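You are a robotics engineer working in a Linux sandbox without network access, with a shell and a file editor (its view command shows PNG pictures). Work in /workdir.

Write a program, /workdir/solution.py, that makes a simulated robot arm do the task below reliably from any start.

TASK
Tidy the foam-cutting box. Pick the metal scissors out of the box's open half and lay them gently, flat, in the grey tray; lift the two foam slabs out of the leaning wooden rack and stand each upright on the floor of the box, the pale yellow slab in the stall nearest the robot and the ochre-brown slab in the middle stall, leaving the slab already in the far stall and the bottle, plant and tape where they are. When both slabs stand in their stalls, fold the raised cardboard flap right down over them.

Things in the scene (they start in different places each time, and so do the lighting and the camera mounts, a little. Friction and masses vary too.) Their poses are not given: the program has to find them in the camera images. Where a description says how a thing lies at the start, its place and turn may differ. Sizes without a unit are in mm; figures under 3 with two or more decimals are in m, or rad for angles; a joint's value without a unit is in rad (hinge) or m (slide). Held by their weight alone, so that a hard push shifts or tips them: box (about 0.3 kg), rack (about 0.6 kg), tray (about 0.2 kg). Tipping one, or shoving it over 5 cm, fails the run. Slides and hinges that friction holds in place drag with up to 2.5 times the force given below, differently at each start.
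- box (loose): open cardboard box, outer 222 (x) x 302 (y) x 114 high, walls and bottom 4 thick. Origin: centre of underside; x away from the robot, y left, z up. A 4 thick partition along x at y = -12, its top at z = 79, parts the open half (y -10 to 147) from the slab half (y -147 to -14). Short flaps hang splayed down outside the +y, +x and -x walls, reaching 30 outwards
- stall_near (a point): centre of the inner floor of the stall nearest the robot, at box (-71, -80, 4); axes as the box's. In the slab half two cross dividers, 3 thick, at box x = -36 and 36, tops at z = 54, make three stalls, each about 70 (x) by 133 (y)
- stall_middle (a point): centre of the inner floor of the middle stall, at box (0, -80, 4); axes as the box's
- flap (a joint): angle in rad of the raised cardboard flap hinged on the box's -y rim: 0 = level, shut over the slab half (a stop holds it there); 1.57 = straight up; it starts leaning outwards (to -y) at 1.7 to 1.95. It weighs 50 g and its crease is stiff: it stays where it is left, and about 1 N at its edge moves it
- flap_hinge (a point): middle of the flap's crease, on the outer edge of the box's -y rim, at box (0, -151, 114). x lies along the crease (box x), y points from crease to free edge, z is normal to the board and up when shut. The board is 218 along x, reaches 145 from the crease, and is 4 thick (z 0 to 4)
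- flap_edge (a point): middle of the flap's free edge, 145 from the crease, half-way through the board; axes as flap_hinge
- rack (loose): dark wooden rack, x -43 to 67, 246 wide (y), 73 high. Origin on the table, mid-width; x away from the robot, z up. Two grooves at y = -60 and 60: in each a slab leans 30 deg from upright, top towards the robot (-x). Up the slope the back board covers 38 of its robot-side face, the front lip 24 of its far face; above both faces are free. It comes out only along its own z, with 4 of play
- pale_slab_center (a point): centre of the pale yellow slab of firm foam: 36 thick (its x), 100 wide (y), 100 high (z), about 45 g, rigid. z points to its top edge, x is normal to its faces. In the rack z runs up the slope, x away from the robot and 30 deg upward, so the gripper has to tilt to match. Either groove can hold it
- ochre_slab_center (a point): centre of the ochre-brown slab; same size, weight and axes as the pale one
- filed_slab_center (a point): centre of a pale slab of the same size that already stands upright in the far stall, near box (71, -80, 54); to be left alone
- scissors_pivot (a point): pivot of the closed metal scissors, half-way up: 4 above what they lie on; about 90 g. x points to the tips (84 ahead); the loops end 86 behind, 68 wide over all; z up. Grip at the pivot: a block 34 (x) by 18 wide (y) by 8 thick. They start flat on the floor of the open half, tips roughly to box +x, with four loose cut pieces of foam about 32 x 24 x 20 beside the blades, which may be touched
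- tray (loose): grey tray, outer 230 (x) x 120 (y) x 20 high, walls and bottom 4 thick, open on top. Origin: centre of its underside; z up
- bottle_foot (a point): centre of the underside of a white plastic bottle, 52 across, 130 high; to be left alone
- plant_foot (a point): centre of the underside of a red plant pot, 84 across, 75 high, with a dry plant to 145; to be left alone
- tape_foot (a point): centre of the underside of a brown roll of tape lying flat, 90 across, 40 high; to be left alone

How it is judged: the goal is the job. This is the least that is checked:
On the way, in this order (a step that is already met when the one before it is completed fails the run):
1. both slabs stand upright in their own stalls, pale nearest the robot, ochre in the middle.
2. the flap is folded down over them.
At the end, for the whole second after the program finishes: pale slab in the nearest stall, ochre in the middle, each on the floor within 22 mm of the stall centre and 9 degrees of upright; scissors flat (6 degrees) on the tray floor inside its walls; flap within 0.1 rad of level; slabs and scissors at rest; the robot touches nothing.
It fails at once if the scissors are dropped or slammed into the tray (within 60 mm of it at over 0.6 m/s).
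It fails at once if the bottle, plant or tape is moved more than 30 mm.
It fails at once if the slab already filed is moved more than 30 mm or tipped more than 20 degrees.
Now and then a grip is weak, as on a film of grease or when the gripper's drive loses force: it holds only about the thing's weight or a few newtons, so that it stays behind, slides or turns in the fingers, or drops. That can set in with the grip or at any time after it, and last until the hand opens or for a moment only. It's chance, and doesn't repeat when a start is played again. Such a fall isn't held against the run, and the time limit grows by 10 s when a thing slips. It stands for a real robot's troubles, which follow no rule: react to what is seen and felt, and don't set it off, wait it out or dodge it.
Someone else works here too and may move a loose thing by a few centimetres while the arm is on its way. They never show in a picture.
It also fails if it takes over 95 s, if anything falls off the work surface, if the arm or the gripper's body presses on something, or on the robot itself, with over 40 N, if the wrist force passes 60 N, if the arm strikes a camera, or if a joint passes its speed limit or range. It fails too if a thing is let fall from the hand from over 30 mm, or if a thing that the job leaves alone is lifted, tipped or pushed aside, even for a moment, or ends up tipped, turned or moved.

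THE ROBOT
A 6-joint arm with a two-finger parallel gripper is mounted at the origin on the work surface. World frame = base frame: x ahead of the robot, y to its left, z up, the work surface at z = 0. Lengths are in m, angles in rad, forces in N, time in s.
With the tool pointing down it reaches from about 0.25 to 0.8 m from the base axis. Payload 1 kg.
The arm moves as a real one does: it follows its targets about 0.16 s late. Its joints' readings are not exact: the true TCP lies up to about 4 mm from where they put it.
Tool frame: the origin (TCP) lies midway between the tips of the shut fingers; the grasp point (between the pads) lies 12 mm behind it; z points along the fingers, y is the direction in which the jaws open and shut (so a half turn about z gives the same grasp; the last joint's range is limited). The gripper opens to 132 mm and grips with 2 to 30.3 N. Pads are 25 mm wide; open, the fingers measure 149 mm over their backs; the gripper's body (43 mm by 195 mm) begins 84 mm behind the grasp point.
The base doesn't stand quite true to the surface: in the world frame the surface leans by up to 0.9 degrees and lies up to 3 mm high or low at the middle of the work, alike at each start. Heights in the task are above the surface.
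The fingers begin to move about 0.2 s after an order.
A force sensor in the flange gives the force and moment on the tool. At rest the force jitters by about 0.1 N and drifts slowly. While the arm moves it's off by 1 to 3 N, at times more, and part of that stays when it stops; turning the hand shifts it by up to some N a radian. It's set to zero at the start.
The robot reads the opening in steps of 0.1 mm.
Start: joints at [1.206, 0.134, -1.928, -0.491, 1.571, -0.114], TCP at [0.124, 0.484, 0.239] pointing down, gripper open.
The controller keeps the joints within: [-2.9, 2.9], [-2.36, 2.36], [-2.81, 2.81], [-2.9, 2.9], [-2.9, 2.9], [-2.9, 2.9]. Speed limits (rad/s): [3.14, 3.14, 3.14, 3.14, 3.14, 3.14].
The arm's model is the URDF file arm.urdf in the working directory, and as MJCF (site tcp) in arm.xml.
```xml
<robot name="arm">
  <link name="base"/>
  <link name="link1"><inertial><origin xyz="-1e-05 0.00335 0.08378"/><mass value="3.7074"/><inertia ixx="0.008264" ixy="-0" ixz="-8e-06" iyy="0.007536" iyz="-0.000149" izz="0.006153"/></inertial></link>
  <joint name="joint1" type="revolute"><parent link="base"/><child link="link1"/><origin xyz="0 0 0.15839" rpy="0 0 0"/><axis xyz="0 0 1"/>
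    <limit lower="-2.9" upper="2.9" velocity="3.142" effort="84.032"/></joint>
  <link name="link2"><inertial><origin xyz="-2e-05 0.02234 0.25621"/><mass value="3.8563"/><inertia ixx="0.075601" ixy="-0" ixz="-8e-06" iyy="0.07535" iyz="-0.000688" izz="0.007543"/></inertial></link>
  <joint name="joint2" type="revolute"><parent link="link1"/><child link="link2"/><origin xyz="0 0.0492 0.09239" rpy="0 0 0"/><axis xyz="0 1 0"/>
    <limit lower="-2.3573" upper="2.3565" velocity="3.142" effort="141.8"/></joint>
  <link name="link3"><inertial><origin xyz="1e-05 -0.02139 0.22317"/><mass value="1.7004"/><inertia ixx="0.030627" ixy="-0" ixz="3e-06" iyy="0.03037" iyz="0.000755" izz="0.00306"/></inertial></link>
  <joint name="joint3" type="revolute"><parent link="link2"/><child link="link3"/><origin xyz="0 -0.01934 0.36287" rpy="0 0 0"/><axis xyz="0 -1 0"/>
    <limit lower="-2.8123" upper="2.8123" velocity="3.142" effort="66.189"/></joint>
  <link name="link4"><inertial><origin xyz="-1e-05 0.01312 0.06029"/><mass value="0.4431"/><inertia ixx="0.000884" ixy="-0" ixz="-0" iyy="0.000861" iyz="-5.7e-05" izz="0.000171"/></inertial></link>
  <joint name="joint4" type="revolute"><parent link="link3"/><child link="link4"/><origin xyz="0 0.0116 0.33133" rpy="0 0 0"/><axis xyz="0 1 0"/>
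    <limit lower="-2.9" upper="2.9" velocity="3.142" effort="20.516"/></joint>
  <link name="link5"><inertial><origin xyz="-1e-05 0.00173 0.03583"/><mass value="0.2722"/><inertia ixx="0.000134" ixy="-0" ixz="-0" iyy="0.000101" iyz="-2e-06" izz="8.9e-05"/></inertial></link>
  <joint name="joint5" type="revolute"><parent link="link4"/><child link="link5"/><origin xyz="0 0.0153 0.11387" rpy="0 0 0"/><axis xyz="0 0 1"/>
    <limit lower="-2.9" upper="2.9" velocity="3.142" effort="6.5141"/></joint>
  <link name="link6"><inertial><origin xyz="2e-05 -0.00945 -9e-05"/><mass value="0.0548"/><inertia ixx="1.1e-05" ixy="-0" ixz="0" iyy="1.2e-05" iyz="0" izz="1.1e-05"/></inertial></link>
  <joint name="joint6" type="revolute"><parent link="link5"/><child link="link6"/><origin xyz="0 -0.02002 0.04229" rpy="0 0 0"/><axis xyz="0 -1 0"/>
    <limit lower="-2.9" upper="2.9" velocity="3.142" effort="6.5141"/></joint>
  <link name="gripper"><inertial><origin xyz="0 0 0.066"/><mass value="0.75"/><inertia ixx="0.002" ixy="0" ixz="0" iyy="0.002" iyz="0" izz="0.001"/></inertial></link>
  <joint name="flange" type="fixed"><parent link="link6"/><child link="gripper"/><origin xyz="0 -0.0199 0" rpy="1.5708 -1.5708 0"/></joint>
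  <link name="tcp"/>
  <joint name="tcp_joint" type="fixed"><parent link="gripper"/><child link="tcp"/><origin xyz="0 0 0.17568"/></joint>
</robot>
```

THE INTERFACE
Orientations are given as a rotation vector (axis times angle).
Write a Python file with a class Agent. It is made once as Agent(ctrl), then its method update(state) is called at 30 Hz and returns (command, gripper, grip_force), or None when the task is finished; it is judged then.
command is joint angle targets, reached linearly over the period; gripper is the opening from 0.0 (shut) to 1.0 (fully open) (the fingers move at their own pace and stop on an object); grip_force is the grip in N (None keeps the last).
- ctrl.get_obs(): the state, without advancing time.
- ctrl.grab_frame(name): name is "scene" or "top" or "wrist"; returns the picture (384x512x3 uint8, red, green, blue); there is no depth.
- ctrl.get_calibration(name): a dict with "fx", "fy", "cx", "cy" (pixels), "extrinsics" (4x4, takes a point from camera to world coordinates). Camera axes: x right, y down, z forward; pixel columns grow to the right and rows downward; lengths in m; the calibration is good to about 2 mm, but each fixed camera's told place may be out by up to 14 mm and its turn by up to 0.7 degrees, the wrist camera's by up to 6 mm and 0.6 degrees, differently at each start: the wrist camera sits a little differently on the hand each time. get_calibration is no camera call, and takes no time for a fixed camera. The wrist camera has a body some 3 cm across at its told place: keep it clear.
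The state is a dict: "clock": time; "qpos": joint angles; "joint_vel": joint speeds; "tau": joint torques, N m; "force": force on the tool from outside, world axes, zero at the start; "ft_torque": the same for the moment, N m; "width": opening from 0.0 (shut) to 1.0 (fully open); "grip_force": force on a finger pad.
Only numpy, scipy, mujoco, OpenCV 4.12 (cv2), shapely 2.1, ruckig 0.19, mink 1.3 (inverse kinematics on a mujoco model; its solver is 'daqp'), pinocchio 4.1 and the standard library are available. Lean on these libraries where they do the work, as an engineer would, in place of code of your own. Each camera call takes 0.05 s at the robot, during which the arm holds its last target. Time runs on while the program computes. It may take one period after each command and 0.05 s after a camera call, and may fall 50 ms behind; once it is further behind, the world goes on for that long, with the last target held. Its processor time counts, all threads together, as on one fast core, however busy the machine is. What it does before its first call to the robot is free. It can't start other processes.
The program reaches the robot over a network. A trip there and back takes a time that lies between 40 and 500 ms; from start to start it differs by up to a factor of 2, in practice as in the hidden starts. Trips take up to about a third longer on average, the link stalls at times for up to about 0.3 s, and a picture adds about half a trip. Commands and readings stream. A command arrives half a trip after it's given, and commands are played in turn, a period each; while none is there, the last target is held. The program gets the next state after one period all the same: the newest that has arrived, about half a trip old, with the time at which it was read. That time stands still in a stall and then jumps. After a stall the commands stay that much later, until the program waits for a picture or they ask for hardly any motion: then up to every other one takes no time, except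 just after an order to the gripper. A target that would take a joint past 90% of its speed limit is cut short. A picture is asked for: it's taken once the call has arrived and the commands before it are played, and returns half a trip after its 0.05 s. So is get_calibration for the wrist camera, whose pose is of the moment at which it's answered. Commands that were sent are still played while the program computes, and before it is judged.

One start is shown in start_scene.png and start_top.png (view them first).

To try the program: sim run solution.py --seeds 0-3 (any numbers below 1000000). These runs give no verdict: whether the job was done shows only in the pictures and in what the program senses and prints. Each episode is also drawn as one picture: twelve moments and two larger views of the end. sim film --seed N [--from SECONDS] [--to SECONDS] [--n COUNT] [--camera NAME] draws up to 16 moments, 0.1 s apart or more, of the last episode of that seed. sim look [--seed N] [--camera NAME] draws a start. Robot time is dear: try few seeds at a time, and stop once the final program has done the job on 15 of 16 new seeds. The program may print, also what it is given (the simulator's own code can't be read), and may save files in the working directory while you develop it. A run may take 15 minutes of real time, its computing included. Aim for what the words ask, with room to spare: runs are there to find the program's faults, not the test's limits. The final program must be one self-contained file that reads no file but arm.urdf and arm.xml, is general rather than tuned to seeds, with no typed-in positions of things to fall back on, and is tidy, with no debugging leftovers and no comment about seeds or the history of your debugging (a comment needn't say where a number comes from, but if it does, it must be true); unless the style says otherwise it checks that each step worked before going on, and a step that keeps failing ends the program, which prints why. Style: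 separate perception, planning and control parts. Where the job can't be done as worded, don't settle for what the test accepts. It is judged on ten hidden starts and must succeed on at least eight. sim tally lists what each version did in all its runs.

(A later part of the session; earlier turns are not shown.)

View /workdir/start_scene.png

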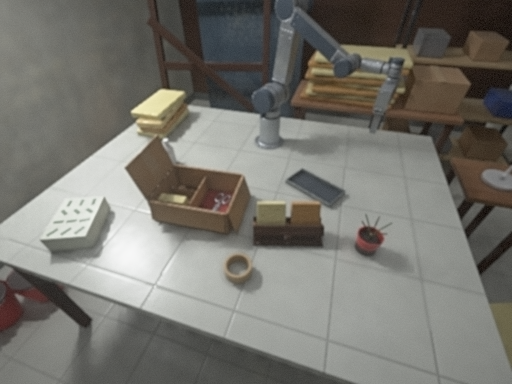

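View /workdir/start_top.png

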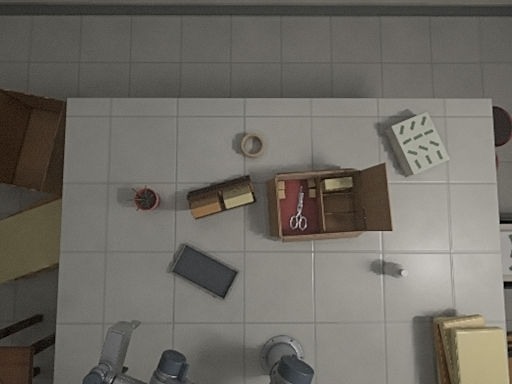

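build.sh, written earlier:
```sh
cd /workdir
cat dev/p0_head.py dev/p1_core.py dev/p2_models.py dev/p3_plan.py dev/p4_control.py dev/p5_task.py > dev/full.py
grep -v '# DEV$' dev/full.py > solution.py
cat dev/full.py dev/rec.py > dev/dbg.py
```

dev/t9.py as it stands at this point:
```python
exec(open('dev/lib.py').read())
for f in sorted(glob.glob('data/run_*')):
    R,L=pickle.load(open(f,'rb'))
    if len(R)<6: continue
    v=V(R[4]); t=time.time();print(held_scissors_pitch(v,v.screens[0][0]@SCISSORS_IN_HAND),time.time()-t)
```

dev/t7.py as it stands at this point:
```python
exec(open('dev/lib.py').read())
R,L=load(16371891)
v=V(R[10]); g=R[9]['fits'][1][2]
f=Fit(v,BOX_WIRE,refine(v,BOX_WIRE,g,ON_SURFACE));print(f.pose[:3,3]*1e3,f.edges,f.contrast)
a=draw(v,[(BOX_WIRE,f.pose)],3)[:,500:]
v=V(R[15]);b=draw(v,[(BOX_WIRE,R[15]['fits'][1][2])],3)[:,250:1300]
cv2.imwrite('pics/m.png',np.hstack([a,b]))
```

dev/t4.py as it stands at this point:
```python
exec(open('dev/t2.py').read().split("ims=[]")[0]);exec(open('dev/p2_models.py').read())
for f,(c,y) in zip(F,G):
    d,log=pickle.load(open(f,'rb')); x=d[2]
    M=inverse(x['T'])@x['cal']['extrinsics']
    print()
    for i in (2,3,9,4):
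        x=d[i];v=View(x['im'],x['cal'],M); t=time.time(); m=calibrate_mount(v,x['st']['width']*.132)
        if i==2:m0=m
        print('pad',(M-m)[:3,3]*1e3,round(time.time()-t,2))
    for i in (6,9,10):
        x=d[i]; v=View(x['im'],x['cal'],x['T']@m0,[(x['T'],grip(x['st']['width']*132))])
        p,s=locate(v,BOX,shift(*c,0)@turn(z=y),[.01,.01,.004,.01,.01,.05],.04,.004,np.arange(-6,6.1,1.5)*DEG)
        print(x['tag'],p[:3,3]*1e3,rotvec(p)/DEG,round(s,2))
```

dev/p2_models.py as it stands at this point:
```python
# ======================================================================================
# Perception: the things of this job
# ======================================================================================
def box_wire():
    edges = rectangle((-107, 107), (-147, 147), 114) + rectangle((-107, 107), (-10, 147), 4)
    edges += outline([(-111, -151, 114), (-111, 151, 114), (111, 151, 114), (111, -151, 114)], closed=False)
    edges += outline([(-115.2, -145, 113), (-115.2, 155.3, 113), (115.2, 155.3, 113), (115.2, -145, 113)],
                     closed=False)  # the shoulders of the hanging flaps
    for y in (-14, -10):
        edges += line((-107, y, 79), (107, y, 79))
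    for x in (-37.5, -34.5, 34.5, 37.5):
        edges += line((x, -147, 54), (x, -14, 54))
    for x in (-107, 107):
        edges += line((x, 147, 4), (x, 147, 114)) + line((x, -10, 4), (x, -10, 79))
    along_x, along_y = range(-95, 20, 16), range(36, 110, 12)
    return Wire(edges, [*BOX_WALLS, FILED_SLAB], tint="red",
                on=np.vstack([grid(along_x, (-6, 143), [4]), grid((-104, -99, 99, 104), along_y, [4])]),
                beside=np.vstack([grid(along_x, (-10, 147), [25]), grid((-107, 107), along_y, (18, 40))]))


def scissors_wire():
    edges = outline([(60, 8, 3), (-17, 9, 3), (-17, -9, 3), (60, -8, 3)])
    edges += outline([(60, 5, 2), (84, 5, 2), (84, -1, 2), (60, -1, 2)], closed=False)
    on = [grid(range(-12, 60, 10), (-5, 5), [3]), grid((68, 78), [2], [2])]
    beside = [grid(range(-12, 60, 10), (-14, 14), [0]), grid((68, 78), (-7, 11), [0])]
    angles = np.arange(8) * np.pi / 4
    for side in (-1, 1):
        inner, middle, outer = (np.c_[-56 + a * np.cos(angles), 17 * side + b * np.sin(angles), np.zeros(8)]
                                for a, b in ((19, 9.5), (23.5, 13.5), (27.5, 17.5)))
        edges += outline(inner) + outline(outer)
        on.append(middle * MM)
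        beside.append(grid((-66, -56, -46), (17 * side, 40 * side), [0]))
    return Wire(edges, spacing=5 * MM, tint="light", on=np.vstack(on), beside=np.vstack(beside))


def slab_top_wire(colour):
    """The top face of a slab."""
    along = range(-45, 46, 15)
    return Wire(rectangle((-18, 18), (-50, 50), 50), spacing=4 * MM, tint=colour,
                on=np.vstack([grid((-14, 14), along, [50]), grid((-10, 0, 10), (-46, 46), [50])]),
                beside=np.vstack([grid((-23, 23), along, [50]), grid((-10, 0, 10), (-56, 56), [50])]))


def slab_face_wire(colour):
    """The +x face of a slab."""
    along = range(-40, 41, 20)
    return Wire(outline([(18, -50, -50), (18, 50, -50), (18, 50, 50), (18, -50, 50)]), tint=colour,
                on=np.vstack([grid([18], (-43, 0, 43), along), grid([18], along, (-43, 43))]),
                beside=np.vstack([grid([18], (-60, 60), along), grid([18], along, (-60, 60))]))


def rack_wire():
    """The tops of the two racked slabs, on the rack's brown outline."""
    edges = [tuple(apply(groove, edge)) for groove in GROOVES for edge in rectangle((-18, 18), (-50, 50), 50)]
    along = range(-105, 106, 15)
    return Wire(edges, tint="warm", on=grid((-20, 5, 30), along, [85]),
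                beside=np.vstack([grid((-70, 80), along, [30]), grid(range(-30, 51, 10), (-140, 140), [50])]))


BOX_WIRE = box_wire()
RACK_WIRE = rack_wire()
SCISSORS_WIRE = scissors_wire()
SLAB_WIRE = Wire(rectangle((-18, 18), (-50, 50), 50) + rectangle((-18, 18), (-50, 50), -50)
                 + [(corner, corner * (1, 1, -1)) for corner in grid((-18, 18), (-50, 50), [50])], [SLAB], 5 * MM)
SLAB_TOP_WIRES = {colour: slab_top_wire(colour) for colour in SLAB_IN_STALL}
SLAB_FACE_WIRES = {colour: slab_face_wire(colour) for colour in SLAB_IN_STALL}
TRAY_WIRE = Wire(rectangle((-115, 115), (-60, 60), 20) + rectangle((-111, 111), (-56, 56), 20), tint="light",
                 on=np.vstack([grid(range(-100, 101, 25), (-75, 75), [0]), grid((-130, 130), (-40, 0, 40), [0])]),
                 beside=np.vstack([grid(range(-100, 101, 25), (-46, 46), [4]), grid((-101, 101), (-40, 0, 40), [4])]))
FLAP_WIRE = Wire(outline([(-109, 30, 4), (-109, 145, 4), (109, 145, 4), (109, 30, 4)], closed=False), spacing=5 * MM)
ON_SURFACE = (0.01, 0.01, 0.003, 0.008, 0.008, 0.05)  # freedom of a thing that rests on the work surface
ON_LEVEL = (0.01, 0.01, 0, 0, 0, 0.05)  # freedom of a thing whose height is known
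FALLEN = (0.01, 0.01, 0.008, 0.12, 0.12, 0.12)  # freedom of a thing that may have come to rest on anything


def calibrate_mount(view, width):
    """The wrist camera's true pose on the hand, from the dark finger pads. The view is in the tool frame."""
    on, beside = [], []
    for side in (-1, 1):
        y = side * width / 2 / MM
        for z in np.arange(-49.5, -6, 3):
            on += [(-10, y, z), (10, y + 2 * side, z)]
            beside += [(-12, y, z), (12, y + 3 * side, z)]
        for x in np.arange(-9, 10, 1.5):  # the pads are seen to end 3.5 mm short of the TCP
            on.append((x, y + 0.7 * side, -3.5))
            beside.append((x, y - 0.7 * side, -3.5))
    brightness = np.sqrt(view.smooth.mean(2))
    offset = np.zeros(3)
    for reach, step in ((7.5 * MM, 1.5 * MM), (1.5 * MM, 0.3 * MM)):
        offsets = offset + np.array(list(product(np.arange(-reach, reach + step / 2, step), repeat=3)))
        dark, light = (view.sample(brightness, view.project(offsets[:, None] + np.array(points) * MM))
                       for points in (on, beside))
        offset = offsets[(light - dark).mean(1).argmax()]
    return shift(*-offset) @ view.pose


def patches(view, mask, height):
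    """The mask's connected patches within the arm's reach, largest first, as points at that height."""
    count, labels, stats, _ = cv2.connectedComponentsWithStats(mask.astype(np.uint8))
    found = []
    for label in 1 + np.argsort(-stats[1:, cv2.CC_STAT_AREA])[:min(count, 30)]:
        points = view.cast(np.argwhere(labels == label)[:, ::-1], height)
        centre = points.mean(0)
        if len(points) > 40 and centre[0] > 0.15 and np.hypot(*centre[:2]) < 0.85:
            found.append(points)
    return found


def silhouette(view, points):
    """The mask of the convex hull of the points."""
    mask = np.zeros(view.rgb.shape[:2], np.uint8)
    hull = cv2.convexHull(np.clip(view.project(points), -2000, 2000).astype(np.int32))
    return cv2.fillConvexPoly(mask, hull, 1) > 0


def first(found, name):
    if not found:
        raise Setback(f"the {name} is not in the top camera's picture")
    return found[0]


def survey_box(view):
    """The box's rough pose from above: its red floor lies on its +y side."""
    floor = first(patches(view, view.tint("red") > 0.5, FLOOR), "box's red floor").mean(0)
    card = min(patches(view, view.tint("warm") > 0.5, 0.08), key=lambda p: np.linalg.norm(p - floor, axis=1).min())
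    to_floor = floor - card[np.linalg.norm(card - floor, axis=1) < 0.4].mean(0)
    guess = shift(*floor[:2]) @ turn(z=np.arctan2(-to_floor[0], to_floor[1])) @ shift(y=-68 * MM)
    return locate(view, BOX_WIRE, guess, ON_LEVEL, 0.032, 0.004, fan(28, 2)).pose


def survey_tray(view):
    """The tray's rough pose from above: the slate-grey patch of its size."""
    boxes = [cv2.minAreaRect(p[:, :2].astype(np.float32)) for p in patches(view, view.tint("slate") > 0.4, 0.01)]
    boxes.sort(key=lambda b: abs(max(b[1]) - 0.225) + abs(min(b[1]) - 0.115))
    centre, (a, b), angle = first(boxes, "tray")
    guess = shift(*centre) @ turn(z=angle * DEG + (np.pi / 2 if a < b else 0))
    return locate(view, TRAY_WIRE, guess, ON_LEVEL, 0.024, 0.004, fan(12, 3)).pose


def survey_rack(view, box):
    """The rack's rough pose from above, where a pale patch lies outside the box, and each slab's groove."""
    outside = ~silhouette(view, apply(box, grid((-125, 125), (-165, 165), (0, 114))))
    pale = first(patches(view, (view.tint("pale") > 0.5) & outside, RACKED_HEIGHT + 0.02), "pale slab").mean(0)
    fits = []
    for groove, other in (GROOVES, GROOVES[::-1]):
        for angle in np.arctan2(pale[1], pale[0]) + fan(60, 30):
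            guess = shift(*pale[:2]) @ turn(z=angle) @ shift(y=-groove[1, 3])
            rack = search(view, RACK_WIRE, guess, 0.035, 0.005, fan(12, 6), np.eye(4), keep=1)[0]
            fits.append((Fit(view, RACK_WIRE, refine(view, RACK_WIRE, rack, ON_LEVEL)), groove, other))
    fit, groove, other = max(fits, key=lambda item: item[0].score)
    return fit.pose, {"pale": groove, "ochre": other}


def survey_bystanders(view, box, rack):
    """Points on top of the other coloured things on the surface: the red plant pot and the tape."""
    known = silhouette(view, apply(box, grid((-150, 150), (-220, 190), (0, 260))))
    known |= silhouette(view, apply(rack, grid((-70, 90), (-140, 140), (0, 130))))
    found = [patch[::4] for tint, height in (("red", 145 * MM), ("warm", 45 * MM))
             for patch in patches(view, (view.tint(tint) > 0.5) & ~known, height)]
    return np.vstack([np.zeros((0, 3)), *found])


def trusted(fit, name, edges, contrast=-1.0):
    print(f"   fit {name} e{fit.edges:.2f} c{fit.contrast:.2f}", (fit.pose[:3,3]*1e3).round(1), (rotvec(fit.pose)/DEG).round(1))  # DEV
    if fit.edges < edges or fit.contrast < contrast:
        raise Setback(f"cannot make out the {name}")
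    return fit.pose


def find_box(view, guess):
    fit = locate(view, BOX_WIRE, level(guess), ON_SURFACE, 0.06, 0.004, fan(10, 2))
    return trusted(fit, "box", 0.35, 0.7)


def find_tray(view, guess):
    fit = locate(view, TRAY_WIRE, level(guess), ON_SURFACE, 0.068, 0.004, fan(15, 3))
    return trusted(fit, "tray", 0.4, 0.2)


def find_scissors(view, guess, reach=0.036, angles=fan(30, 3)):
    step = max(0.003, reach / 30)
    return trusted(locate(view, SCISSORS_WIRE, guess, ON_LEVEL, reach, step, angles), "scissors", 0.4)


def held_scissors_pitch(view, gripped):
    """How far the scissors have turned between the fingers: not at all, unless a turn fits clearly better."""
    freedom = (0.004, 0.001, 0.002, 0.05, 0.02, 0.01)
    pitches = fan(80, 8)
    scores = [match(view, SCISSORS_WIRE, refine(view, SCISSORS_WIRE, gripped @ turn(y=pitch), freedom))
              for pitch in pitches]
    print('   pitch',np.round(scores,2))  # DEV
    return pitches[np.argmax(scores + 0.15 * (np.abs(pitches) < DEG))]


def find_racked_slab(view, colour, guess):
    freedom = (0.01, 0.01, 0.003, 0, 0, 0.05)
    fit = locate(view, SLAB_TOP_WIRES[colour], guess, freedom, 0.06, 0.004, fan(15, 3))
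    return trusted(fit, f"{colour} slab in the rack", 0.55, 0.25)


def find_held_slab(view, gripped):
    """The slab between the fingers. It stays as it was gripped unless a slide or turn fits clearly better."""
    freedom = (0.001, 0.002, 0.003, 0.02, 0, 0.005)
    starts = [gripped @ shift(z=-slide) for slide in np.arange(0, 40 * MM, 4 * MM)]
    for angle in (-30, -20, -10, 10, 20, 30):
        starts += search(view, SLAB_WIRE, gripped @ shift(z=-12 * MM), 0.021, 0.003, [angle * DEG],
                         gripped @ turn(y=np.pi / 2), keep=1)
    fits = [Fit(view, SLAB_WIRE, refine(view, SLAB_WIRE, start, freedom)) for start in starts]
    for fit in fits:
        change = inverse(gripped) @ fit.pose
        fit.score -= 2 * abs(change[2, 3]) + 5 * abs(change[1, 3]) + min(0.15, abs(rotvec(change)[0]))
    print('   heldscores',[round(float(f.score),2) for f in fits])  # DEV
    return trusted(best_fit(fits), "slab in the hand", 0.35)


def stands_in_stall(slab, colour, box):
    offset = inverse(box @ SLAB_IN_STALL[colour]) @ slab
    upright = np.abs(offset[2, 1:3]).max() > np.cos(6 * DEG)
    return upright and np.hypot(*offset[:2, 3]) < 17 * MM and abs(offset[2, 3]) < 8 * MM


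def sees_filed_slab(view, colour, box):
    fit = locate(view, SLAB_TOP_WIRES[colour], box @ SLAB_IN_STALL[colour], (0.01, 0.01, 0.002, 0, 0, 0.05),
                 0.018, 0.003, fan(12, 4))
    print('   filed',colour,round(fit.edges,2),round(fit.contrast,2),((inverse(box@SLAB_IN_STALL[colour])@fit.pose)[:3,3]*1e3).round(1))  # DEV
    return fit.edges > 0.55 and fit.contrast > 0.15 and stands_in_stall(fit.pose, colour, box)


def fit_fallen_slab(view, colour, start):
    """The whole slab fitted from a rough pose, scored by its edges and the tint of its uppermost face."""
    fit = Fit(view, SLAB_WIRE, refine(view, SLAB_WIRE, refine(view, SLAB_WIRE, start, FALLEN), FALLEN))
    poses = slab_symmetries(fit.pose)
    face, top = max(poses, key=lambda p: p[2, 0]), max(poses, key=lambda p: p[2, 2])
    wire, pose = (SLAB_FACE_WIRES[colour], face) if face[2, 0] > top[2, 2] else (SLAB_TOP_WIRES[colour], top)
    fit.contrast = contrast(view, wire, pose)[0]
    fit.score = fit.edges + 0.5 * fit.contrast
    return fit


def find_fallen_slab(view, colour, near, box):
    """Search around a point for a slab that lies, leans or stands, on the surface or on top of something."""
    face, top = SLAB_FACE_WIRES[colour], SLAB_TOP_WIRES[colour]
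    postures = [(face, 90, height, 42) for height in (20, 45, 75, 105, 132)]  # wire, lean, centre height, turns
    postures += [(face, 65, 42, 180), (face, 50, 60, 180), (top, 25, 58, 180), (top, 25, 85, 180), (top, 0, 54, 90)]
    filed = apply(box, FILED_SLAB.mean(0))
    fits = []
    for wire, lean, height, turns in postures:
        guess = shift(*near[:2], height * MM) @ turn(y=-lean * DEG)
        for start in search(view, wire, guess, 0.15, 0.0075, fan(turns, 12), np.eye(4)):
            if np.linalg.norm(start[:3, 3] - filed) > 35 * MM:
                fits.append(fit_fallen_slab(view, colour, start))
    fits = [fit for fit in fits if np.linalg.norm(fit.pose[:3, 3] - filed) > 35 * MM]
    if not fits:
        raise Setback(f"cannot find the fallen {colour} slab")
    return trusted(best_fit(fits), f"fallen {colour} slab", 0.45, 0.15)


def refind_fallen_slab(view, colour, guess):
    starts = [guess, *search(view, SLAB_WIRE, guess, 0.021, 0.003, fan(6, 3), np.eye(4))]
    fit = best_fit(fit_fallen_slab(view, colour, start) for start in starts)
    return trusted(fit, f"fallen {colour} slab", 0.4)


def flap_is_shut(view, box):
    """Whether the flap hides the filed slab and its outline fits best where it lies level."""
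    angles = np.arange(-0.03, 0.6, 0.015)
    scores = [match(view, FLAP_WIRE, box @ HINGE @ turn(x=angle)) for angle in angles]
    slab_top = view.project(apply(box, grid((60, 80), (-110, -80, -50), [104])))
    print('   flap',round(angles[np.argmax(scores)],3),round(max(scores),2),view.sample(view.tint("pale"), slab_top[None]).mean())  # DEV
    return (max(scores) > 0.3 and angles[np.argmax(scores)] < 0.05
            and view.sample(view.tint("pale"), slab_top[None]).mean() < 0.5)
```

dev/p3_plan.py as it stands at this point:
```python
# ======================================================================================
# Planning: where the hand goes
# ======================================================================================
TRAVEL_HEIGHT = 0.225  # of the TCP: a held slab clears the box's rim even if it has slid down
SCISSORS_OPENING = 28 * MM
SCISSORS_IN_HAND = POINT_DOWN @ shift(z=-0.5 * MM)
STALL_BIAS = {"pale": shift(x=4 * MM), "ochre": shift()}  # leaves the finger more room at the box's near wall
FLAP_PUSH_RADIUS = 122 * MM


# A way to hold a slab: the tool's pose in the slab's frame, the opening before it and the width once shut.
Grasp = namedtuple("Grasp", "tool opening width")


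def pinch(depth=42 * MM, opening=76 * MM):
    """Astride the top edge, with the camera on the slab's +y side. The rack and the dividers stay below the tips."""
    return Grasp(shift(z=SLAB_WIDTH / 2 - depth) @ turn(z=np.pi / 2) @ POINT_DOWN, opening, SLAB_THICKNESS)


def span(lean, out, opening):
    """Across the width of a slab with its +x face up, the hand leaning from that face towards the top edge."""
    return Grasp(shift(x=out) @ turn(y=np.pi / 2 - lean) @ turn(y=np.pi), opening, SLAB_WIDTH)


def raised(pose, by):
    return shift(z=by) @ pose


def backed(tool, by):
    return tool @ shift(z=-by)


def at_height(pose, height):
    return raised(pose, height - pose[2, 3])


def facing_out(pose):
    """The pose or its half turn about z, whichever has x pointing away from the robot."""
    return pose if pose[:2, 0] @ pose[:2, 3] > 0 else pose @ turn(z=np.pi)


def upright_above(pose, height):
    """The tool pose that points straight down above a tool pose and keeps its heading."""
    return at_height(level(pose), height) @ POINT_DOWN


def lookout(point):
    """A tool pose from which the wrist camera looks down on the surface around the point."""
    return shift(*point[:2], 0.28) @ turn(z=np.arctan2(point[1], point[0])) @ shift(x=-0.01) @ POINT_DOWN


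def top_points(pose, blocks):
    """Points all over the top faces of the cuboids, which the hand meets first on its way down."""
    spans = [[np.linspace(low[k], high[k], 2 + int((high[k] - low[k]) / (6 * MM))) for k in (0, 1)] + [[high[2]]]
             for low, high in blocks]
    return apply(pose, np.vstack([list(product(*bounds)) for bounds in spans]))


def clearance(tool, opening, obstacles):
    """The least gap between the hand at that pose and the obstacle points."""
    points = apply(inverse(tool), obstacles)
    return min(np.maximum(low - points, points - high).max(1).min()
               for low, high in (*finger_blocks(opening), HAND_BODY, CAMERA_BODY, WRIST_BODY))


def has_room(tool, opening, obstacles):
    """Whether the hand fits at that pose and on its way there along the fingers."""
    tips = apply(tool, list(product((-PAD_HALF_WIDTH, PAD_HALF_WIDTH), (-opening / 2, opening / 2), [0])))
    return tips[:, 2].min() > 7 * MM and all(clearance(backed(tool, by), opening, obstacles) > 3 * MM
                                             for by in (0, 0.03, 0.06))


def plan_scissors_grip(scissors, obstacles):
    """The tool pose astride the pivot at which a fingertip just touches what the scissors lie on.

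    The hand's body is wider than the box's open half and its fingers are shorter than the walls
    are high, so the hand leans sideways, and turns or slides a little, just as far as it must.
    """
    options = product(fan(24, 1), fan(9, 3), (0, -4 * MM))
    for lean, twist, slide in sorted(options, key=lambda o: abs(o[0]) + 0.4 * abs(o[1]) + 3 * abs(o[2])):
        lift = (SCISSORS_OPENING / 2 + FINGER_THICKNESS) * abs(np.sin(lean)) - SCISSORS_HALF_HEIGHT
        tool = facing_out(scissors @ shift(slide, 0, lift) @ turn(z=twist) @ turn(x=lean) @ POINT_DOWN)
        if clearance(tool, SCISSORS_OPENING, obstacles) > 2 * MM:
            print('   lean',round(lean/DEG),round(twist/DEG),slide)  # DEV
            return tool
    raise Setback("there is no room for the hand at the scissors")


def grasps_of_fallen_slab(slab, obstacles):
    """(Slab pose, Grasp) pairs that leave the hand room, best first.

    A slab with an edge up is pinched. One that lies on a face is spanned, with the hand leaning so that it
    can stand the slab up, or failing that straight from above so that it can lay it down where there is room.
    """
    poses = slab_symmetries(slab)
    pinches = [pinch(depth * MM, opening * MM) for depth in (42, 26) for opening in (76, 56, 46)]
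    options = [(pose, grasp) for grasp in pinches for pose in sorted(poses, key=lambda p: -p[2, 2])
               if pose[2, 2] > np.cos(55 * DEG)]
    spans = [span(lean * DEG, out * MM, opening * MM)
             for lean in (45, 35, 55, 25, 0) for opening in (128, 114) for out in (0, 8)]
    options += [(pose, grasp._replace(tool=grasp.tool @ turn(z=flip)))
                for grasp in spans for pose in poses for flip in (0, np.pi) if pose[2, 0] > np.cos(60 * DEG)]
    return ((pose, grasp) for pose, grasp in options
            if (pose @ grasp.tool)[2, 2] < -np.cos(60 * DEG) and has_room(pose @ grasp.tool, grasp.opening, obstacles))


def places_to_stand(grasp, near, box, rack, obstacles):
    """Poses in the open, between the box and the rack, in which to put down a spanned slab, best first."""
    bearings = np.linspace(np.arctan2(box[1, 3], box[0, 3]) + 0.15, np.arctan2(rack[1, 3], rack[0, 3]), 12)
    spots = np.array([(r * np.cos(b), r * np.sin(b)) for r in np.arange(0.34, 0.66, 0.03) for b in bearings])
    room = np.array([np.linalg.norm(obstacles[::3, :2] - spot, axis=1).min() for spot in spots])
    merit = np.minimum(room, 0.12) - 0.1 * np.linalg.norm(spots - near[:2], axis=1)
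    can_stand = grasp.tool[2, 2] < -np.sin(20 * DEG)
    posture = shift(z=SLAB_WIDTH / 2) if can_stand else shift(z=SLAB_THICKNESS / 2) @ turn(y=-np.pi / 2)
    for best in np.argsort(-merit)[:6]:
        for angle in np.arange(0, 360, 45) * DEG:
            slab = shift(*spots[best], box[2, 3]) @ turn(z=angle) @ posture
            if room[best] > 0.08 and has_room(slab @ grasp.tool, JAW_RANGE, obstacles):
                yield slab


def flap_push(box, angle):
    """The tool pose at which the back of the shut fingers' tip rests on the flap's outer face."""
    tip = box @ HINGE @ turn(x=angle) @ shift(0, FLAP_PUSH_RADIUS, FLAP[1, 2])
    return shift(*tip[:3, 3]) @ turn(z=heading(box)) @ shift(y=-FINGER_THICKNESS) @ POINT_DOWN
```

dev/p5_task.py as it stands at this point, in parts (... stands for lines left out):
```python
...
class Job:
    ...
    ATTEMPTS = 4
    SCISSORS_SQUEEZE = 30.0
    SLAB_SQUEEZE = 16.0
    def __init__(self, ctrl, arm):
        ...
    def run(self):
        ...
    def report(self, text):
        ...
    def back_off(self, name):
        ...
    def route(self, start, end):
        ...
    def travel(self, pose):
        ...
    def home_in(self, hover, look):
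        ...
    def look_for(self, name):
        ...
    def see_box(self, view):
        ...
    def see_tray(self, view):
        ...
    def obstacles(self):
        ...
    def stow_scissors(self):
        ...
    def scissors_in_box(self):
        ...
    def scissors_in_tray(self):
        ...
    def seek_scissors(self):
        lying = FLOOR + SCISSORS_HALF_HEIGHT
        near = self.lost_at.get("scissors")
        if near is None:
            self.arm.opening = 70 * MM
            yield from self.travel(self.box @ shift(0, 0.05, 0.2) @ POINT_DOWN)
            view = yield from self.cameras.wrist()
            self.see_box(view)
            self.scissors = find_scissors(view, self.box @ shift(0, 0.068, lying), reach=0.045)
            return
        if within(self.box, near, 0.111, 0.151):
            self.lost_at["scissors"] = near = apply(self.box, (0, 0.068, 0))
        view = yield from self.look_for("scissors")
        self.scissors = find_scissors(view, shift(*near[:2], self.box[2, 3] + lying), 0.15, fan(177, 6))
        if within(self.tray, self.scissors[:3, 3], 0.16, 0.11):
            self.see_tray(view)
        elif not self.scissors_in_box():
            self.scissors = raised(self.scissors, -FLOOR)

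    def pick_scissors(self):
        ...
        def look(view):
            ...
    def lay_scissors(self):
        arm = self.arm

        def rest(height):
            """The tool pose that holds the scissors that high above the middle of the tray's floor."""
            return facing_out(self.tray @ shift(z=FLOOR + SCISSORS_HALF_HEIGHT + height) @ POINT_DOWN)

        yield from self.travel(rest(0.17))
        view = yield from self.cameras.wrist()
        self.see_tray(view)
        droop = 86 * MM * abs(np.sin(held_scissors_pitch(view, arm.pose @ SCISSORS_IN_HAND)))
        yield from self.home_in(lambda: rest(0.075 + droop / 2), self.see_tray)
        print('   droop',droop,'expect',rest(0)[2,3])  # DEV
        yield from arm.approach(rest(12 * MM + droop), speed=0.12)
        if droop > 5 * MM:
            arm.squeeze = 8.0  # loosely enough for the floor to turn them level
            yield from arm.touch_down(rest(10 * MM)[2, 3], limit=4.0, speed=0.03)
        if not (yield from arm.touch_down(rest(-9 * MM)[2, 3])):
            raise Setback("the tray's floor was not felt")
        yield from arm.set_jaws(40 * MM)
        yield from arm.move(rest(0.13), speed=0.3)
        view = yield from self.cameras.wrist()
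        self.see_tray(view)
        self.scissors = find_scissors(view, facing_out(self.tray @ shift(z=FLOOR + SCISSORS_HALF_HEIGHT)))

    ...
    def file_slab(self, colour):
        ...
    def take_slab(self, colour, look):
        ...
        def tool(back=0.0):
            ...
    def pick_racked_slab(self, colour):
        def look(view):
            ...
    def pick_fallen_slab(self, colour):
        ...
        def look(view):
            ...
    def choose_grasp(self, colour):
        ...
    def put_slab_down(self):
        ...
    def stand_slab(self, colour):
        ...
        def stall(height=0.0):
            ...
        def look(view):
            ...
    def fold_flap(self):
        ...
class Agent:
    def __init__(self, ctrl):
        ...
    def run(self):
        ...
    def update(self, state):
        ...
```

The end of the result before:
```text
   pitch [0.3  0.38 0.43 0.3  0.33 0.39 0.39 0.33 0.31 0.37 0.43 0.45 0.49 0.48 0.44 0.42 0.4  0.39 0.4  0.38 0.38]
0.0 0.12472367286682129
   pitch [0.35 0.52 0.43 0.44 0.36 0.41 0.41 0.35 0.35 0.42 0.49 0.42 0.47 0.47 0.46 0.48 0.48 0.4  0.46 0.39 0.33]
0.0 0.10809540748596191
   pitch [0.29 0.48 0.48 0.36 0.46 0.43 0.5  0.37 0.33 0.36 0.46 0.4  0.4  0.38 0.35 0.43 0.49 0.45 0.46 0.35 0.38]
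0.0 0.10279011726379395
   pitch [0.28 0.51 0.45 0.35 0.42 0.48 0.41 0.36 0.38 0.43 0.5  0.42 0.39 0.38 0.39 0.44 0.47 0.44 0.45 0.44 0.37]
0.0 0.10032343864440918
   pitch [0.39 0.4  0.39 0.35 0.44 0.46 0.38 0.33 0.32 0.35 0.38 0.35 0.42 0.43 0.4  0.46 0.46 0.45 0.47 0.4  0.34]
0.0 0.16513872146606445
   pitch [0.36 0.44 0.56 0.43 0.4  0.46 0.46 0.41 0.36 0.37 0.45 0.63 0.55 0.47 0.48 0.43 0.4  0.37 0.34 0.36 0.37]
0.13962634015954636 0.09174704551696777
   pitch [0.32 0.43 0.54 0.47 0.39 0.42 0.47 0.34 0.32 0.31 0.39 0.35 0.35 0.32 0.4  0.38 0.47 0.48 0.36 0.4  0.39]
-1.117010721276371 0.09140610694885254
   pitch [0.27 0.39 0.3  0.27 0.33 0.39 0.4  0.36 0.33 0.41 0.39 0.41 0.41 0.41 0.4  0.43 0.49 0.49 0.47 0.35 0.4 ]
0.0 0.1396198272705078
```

```bash
cd /workdir; cat > dev/t9.py <<'E'
exec(open('dev/lib.py').read())
o=[]
for f in sorted(glob.glob('data/run_*')):
    R,L=pickle.load(open(f,'rb'))
    if len(R)<6: continue
    v=V(R[4]); o.append(draw(v,[(SCISSORS_WIRE,v.screens[0][0]@SCISSORS_IN_HAND)],3)[100:1100,630:920])
cv2.imwrite('pics/m.png',np.hstack(o))
E
python dev/t9.py
```

View /workdir/pics/m.png

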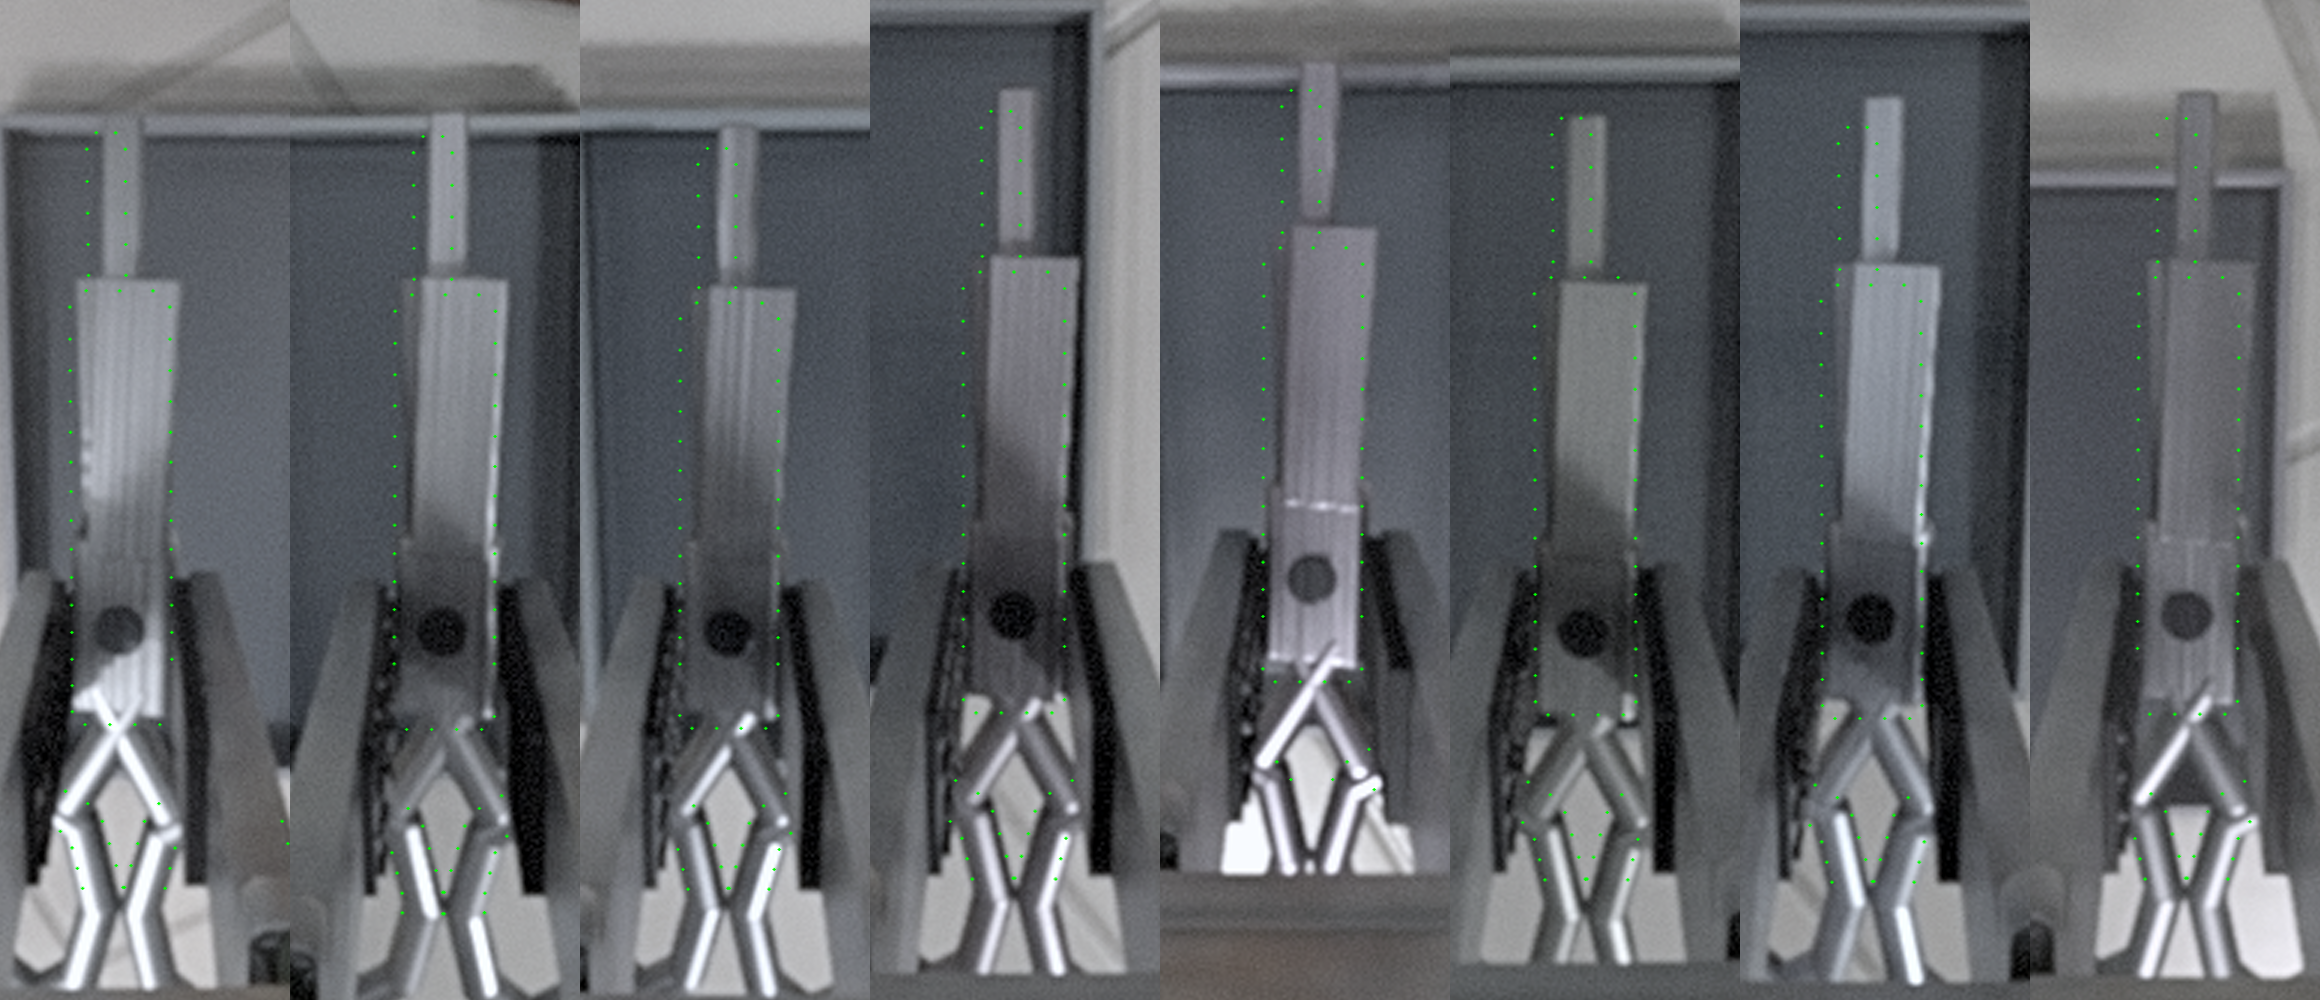

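```bash
cd /workdir; cat > dev/sub.py <<'E'
def sub(f,pairs):
    s=open(f).read()
    for a,b in pairs:
        if isinstance(a,tuple):
            i=s.index(a[0]); j=s.index(a[1],i) if a[1] else len(s); s=s[:i]+b+s[j:]
        else:
            assert a in s,a; s=s.replace(a,b)
    open(f,'w').write(s)
E
python - <<'E'
exec(open('dev/sub.py').read())
sub('dev/p2_models.py',[(('def held_scissors_pitch','def find_racked'),''),
('[(60, 5, 2), (84, 5, 2), (84, -1, 2), (60, -1, 2)]','[(60, 3, 2), (84, 3, 2), (84, -3, 2), (60, -3, 2)]'),
('grid((68, 78), [2], [2])','grid((68, 78), [0], [2])'),('grid((68, 78), (-7, 11), [0])','grid((68, 78), (-9, 9), [0])')])
sub('dev/p3_plan.py',[('SCISSORS_IN_HAND = POINT_DOWN @ shift(z=-0.5 * MM)\n','')])
sub('dev/p5_task.py',[(('        view = yield from self.cameras.wrist()\n        self.see_tray(view)\n        droop','        if not (yield from arm.touch_down(rest(-9'),
'''        self.see_tray((yield from self.cameras.wrist()))
        yield from self.home_in(lambda: rest(0.09), self.see_tray)
        try:
            yield from arm.approach(rest(11 * MM), speed=0.12)
        except Setback:
            if not arm.load:
                raise
            arm.squeeze = 8.0  # they may have turned in the fingers: held loosely, the floor turns them level
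            if (yield from arm.touch_down(rest(11 * MM)[2, 3], limit=5.0, speed=0.03)):
                raise
''')])
E
bash dev/build.sh; echo '{"grips":[2,3],"delay":[1.0,3.0]}' > dev/inject.json; sim run dev/drop.py --seeds 10-13 > data/log2.txt;  cut -c1-260 data/log2.txt | grep -v -E "heldscores|fit (box|tray|slab in)|lean"
```

```text
seed 10: ran (81.99 s, 8.22 s of it while the program computed)
  peaks (forces smoothed over 0.04 s; joint_speed as a share of its limit): {'wrist_N': 14.29, 'joint_speed': 0.57}
  printed:
    id 10562836
       fit scissors e0.68 c0.70 [ 605.5 -126.3    9.6] [-0.   0.1 -6.3]
       fit scissors e0.56 c0.57 [ 605.9 -127.3   10.2] [ 0.   0.2 -7. ]
       in box [ 3.9 64.   8. ] -1.4 expect 9.8
       touch 8.4 5.8 lowest 1.8 6.2 27.9
       width 17.6 29.9
       touch 11.6 9.3 lowest 0.3 4.1 17.6
       fit scissors e0.58 c0.60 [387.2 163.1  10.2] [-0.1  0.2 58. ]
     19.6 s  scissors: done
       fit pale slab in the rack e0.78 c0.96 [619.4 173.7  78.9] [  7.3 -29.3  23.7]
       fit pale slab in the rack e0.84 c0.92 [620.1 174.2  79.4] [  8.2 -29.1  23.8]
       width 36.0 15.9
    INJECT 2 2.91 28.6
       held [ -0.3   0.6 -26. ] [0. 0. 0.]
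     29.5 s  pale: it slipped out of the hand
       fit fallen pale slab e0.72 c0.97 [ 518.4 -279.7   50.6] [-1.4 -2.5 -4.8]
     32.1 s  pale: done
       fit ochre slab in the rack e0.89 c0.98 [571.8 281.9  77.7] [  8.7 -28.9  24. ]
       fit ochre slab in the rack e0.91 c0.98 [573.  281.9  77.3] [  9.  -28.8  24. ]
       width 36.0 16.0
       held [ 0.5 -0.6 -1.1] [-0.1  0.   0. ]
       held [ 0.5 -0.2 -2.1] [ 0.3 -0.  -0. ]
       touch 64.5 61.4 lowest 55.8 4.2 36.0
       filed pale 0.87 0.95 [  2.4 -18.1  -0.6]
     50.2 s  pale: no longer seen in its stall
       filed ochre 0.85 0.75 [ 1.1  2.1 -0.8]
     50.2 s  ochre: done
       fit fallen pale slab e0.89 c0.96 [ 516.2 -279.3   51.6] [-0.5  0.5 -5.3]
       grasp 0.036000000000000004 0.046 [ 0. -0. -1.] [-0.01 -0.01 -1.  ]
       fit fallen pale slab e0.89 c0.95 [ 516.1 -282.3   51.1] [ 0.2  1.  -5.4]
       fit fallen pale slab e0.86 c0.95 [ 516.6 -282.4   53. ] [ 0.3  1.1 -5.4]
       width 36.0 16.0
       held [0.3 0.  1.4] [ 0.2  0.  -0. ]
       held [ 0.2 -0.2 -3.1] [-0.2 -0.  -0. ]
       touch 82.8 79.6 lowest 69.4 5.5 36.0
       filed ochre 0.68 0.68 [ 2.9 -0.7 -0.2]
       filed pale 0.84 0.88 [ 9.   3.6 -0.3]
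     69.5 s  pale: done
       touch 119.7 115.9 lowest 111.6 5.9 0.5
       flap -0.015 0.62 0.0
     80.5 s  flap: done
    The job is done.
seed 11: ran (39.59 s, 7.85 s of it while the program computed)
  peaks (forces smoothed over 0.04 s; joint_speed as a share of its limit): {'wrist_N': 12.99, 'joint_speed': 0.57}
  printed:
    id 10747169
       fit scissors e0.73 c0.80 [ 506.8 -130.6   10.8] [ -0.5   0.3 -12.3]
       fit scissors e0.67 c0.67 [ 506.3 -128.9   11.3] [ -0.6   0.4 -12.1]
       in box [-11.2  69.3   7.9] -4.4 expect 10.9
       touch 9.2 6.9 lowest 2.9 6.3 27.9
       width 17.6 29.9
       touch 11.3 8.7 lowest -7.3 4.0 17.6
       fit scissors e0.56 c0.64 [327.1 269.    2.4] [-0.2  0.5 64.5]
     18.9 s  scissors: done
       fit pale slab in the rack e0.84 c1.00 [632.  205.6  77.9] [  3.4 -29.8   6.8]
       fit pale slab in the rack e0.79 c1.00 [632.3 206.   77.5] [  4.  -29.7   6.9]
       width 36.0 16.0
    INJECT 2 2.57 27.5
       held [ -0.7   0.7 -19.9] [0.2 0.  0. ]
     28.8 s  pale: it slipped out of the hand
       fit fallen pale slab e0.87 c1.00 [ 416.6 -285.4   53.5] [-0.9  1.3 -8.6]
     31.4 s  pale: there is no room for the hand at the fallen slab
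       fit fallen pale slab e0.88 c1.00 [ 416.7 -285.7   52.9] [-1.2  1.  -8.4]
     33.7 s  pale: there is no room for the hand at the fallen slab
       fit fallen pale slab e0.87 c1.00 [ 416.7 -286.1   53.7] [-1.4  1.1 -8.7]
     36.5 s  pale: there is no room for the hand at the fallen slab
    Stopped, the job is not done: step 'pale' failed 4 times, last because there is no room for the hand at the fallen slab
seed 12: ran (79.22 s, 7.19 s of it while the program computed)
  peaks (forces smoothed over 0.04 s; joint_speed as a share of its limit): {'wrist_N': 20.53, 'joint_speed': 0.57}
  printed:
    id 10915665
       fit scissors e0.72 c0.67 [583.8 -85.7   5.3] [ -0.1   0.4 -16.4]
       fit scissors e0.68 c0.50 [583.9 -85.8   7.1] [  0.2   0.7 -16.8]
       in box [ 1.7 78.   8.1] -11.5 expect 7.0
       touch 8.8 5.9 lowest -1.0 7.6 27.9
       width 17.4 29.8
       touch 12.9 10.2 lowest 0.4 3.6 17.4
       fit scissors e0.60 c0.58 [449.4 186.    9.8] [-0.1  0.1 64.1]
     19.9 s  scissors: done
       fit pale slab in the rack e0.94 c0.50 [652.4 157.9  77.3] [  2.6 -29.9   9. ]
       fit pale slab in the rack e0.88 c0.56 [652.9 158.5  78.4] [  2.5 -29.9   9.1]
       width 36.2 15.9
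       held [ 0.7 -1.1 -0.8] [ 0.3 -0.  -0. ]
       held [ 0.7 -1.  -1. ] [ 0.4 -0.  -0. ]
       touch 57.0 52.9 lowest 50.1 8.9 36.0
       filed pale 0.89 0.57 [5.7 0.  1. ]
     36.3 s  pale: done
       fit ochre slab in the rack e0.75 c0.95 [632.4 273.4  77.6] [  1.9 -30.    9.1]
       fit ochre slab in the rack e0.70 c0.92 [632.  272.9  77.8] [  1.8 -30.    7.4]
       width 36.3 15.8
    INJECT 3 2.11 44.9
     45.6 s  ochre: it slipped out of the hand
       fit fallen ochre slab e0.66 c0.81 [ 563.8 -119.7   46.8] [-0.4 -0.7  9.2]
       grasp 0.036000000000000004 0.076 [ 0. -0. -1.] [ 0.01 -0.01 -1.  ]
       fit fallen ochre slab e0.89 c0.91 [ 562.2 -110.4   48.9] [1.  0.  8.8]
       fit fallen ochre slab e0.74 c0.82 [ 562.2 -110.6   52.3] [0.  0.8 8.5]
       width 36.0 15.9
       held [-0.4 -0.7 -3.9] [ 0.4 -0.   0. ]
       held [ 0.4 -0.1  0.8] [0.3 0.  0. ]
       touch 61.2 58.2 lowest 52.5 6.4 36.0
       filed pale 0.75 0.49 [ 1.9  0.8 -1.3]
       filed ochre 0.81 0.96 [1.5 2.5 1. ]
     66.5 s  ochre: done
       touch 119.8 116.4 lowest 111.0 6.3 0.5
       flap -0.015 0.8 0.0
     77.6 s  flap: done
    The job is done.
seed 13: ran (105.0 s, 9.06 s of it while the program computed)
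  peaks (forces smoothed over 0.04 s; joint_speed as a share of its limit): {'wrist_N': 13.39, 'joint_speed': 0.71}; upsets: ['tray was moved 32 mm at 1.7 s']
  printed:
    id 10716244
       fit scissors e0.65 c0.56 [703.3  52.8   8.5] [-0.3  0.2  2.8]
       fit scissors e0.59 c0.37 [700.8  53.8   9. ] [-0.2  0.2  2.1]
       in box [ 0.  76.6  8. ] 6.1 expect 8.9
       touch 6.7 4.6 lowest 0.9 5.5 27.9
       width 17.4 29.6
       touch 13.6 11.1 lowest 1.4 3.1 17.4
       fit scissors e0.60 c0.58 [286.4 267.6  11.5] [-0.1  0.2 51.2]
     19.9 s  scissors: done
       fit pale slab in the rack e0.71 c0.84 [559.1 394.   79.2] [  6.1 -29.5  20.2]
       fit pale slab in the rack e0.70 c0.77 [559.7 392.8  78.9] [  3.9 -29.9  19.3]
       width 36.0 16.0
    INJECT 2 1.01 27.5
     28.2 s  pale: it slipped out of the hand
       fit fallen pale slab e0.73 c1.00 [449.4 342.    8.1] [ 29.8 -81.6  26.9]
       grasp 0.1 0.128 [-0.91  0.   -0.42] [ 0.25  0.26 -0.93]
       fit fallen pale slab e0.81 c1.00 [451.5 339.8  14. ] [ 30.2 -86.2  27.5]
       fit fallen pale slab e0.74 c1.00 [451.7 339.5  15.1] [ 29.4 -86.5  28.2]
       width 100.1 16.0
     38.6 s  pale: it slipped out of the hand
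       fit fallen pale slab e0.84 c1.00 [451.4 340.7  13.4] [ 29.2 -85.3  26. ]
       grasp 0.1 0.128 [-0.82  0.   -0.57] [ 0.44  0.35 -0.83]
       fit fallen pale slab e0.69 c1.00 [452.  340.9  13.4] [ 27.3 -88.1  28.3]
       fit fallen pale slab e0.65 c1.00 [451.4 341.3  14.4] [ 28.3 -87.8  28.2]
       width 100.1 16.0
       touch 50.7 45.3 lowest 37.3 6.0 100.1
       grasp 0.036000000000000004 0.076 [ 0. -0. -1.] [ 0. -0. -1.]
       fit fallen pale slab e0.55 c0.98 [474.2 212.   44.9] [ -3.2  -2.3 -44.5]
       fit fallen pale slab e0.64 c0.88 [472.8 216.1  50.4] [ -0.5  -0.7 -45.6]
       width 36.2 15.9
       held [ 0.7  0.3 -0.8] [ 0.2 -0.  -0. ]
       held [ 0.7  0.1 -0.5] [ 0.1 -0.  -0. ]
       touch 62.5 59.1 lowest 52.3 5.0 36.2
       filed pale 0.83 1.0 [ 7.1  3.2 -1.3]
     72.6 s  pale: done
       fit ochre slab in the rack e0.76 c0.86 [521.6 502.9  73. ] [  4.8 -29.8  20.7]
       fit ochre slab in the rack e0.71 c0.79 [523.2 501.5  73.4] [  4.3 -29.8  20.1]
       width 36.0 15.9
       held [0.  1.3 0.6] [ 0.7 -0.   0. ]
       held [  0.4   2.9 -12.6] [0.9 0.  0. ]
       held [  0.5   2.8 -12.2] [ 1.1  0.  -0. ]
       touch 56.9 53.4 lowest 51.0 4.0 36.0
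       filed pale 0.82 0.99 [ 5.8  1.1 -0.3]
       filed ochre 0.85 0.72 [2.3 2.9 0.3]
     91.9 s  ochre: done
       touch 117.7 113.6 lowest 112.5 6.2 0.5
       flap -0.015 0.65 0.0
    103.3 s  flap: done
    The job is done.
seed 10 drawn, picture: /workdir/pics/film_21_10.png
seed 11 drawn, picture: /workdir/pics/film_21_11.png
seed 12 drawn, picture: /workdir/pics/film_21_12.png
seed 13 drawn, picture: /workdir/pics/film_21_13.png
4 run
```

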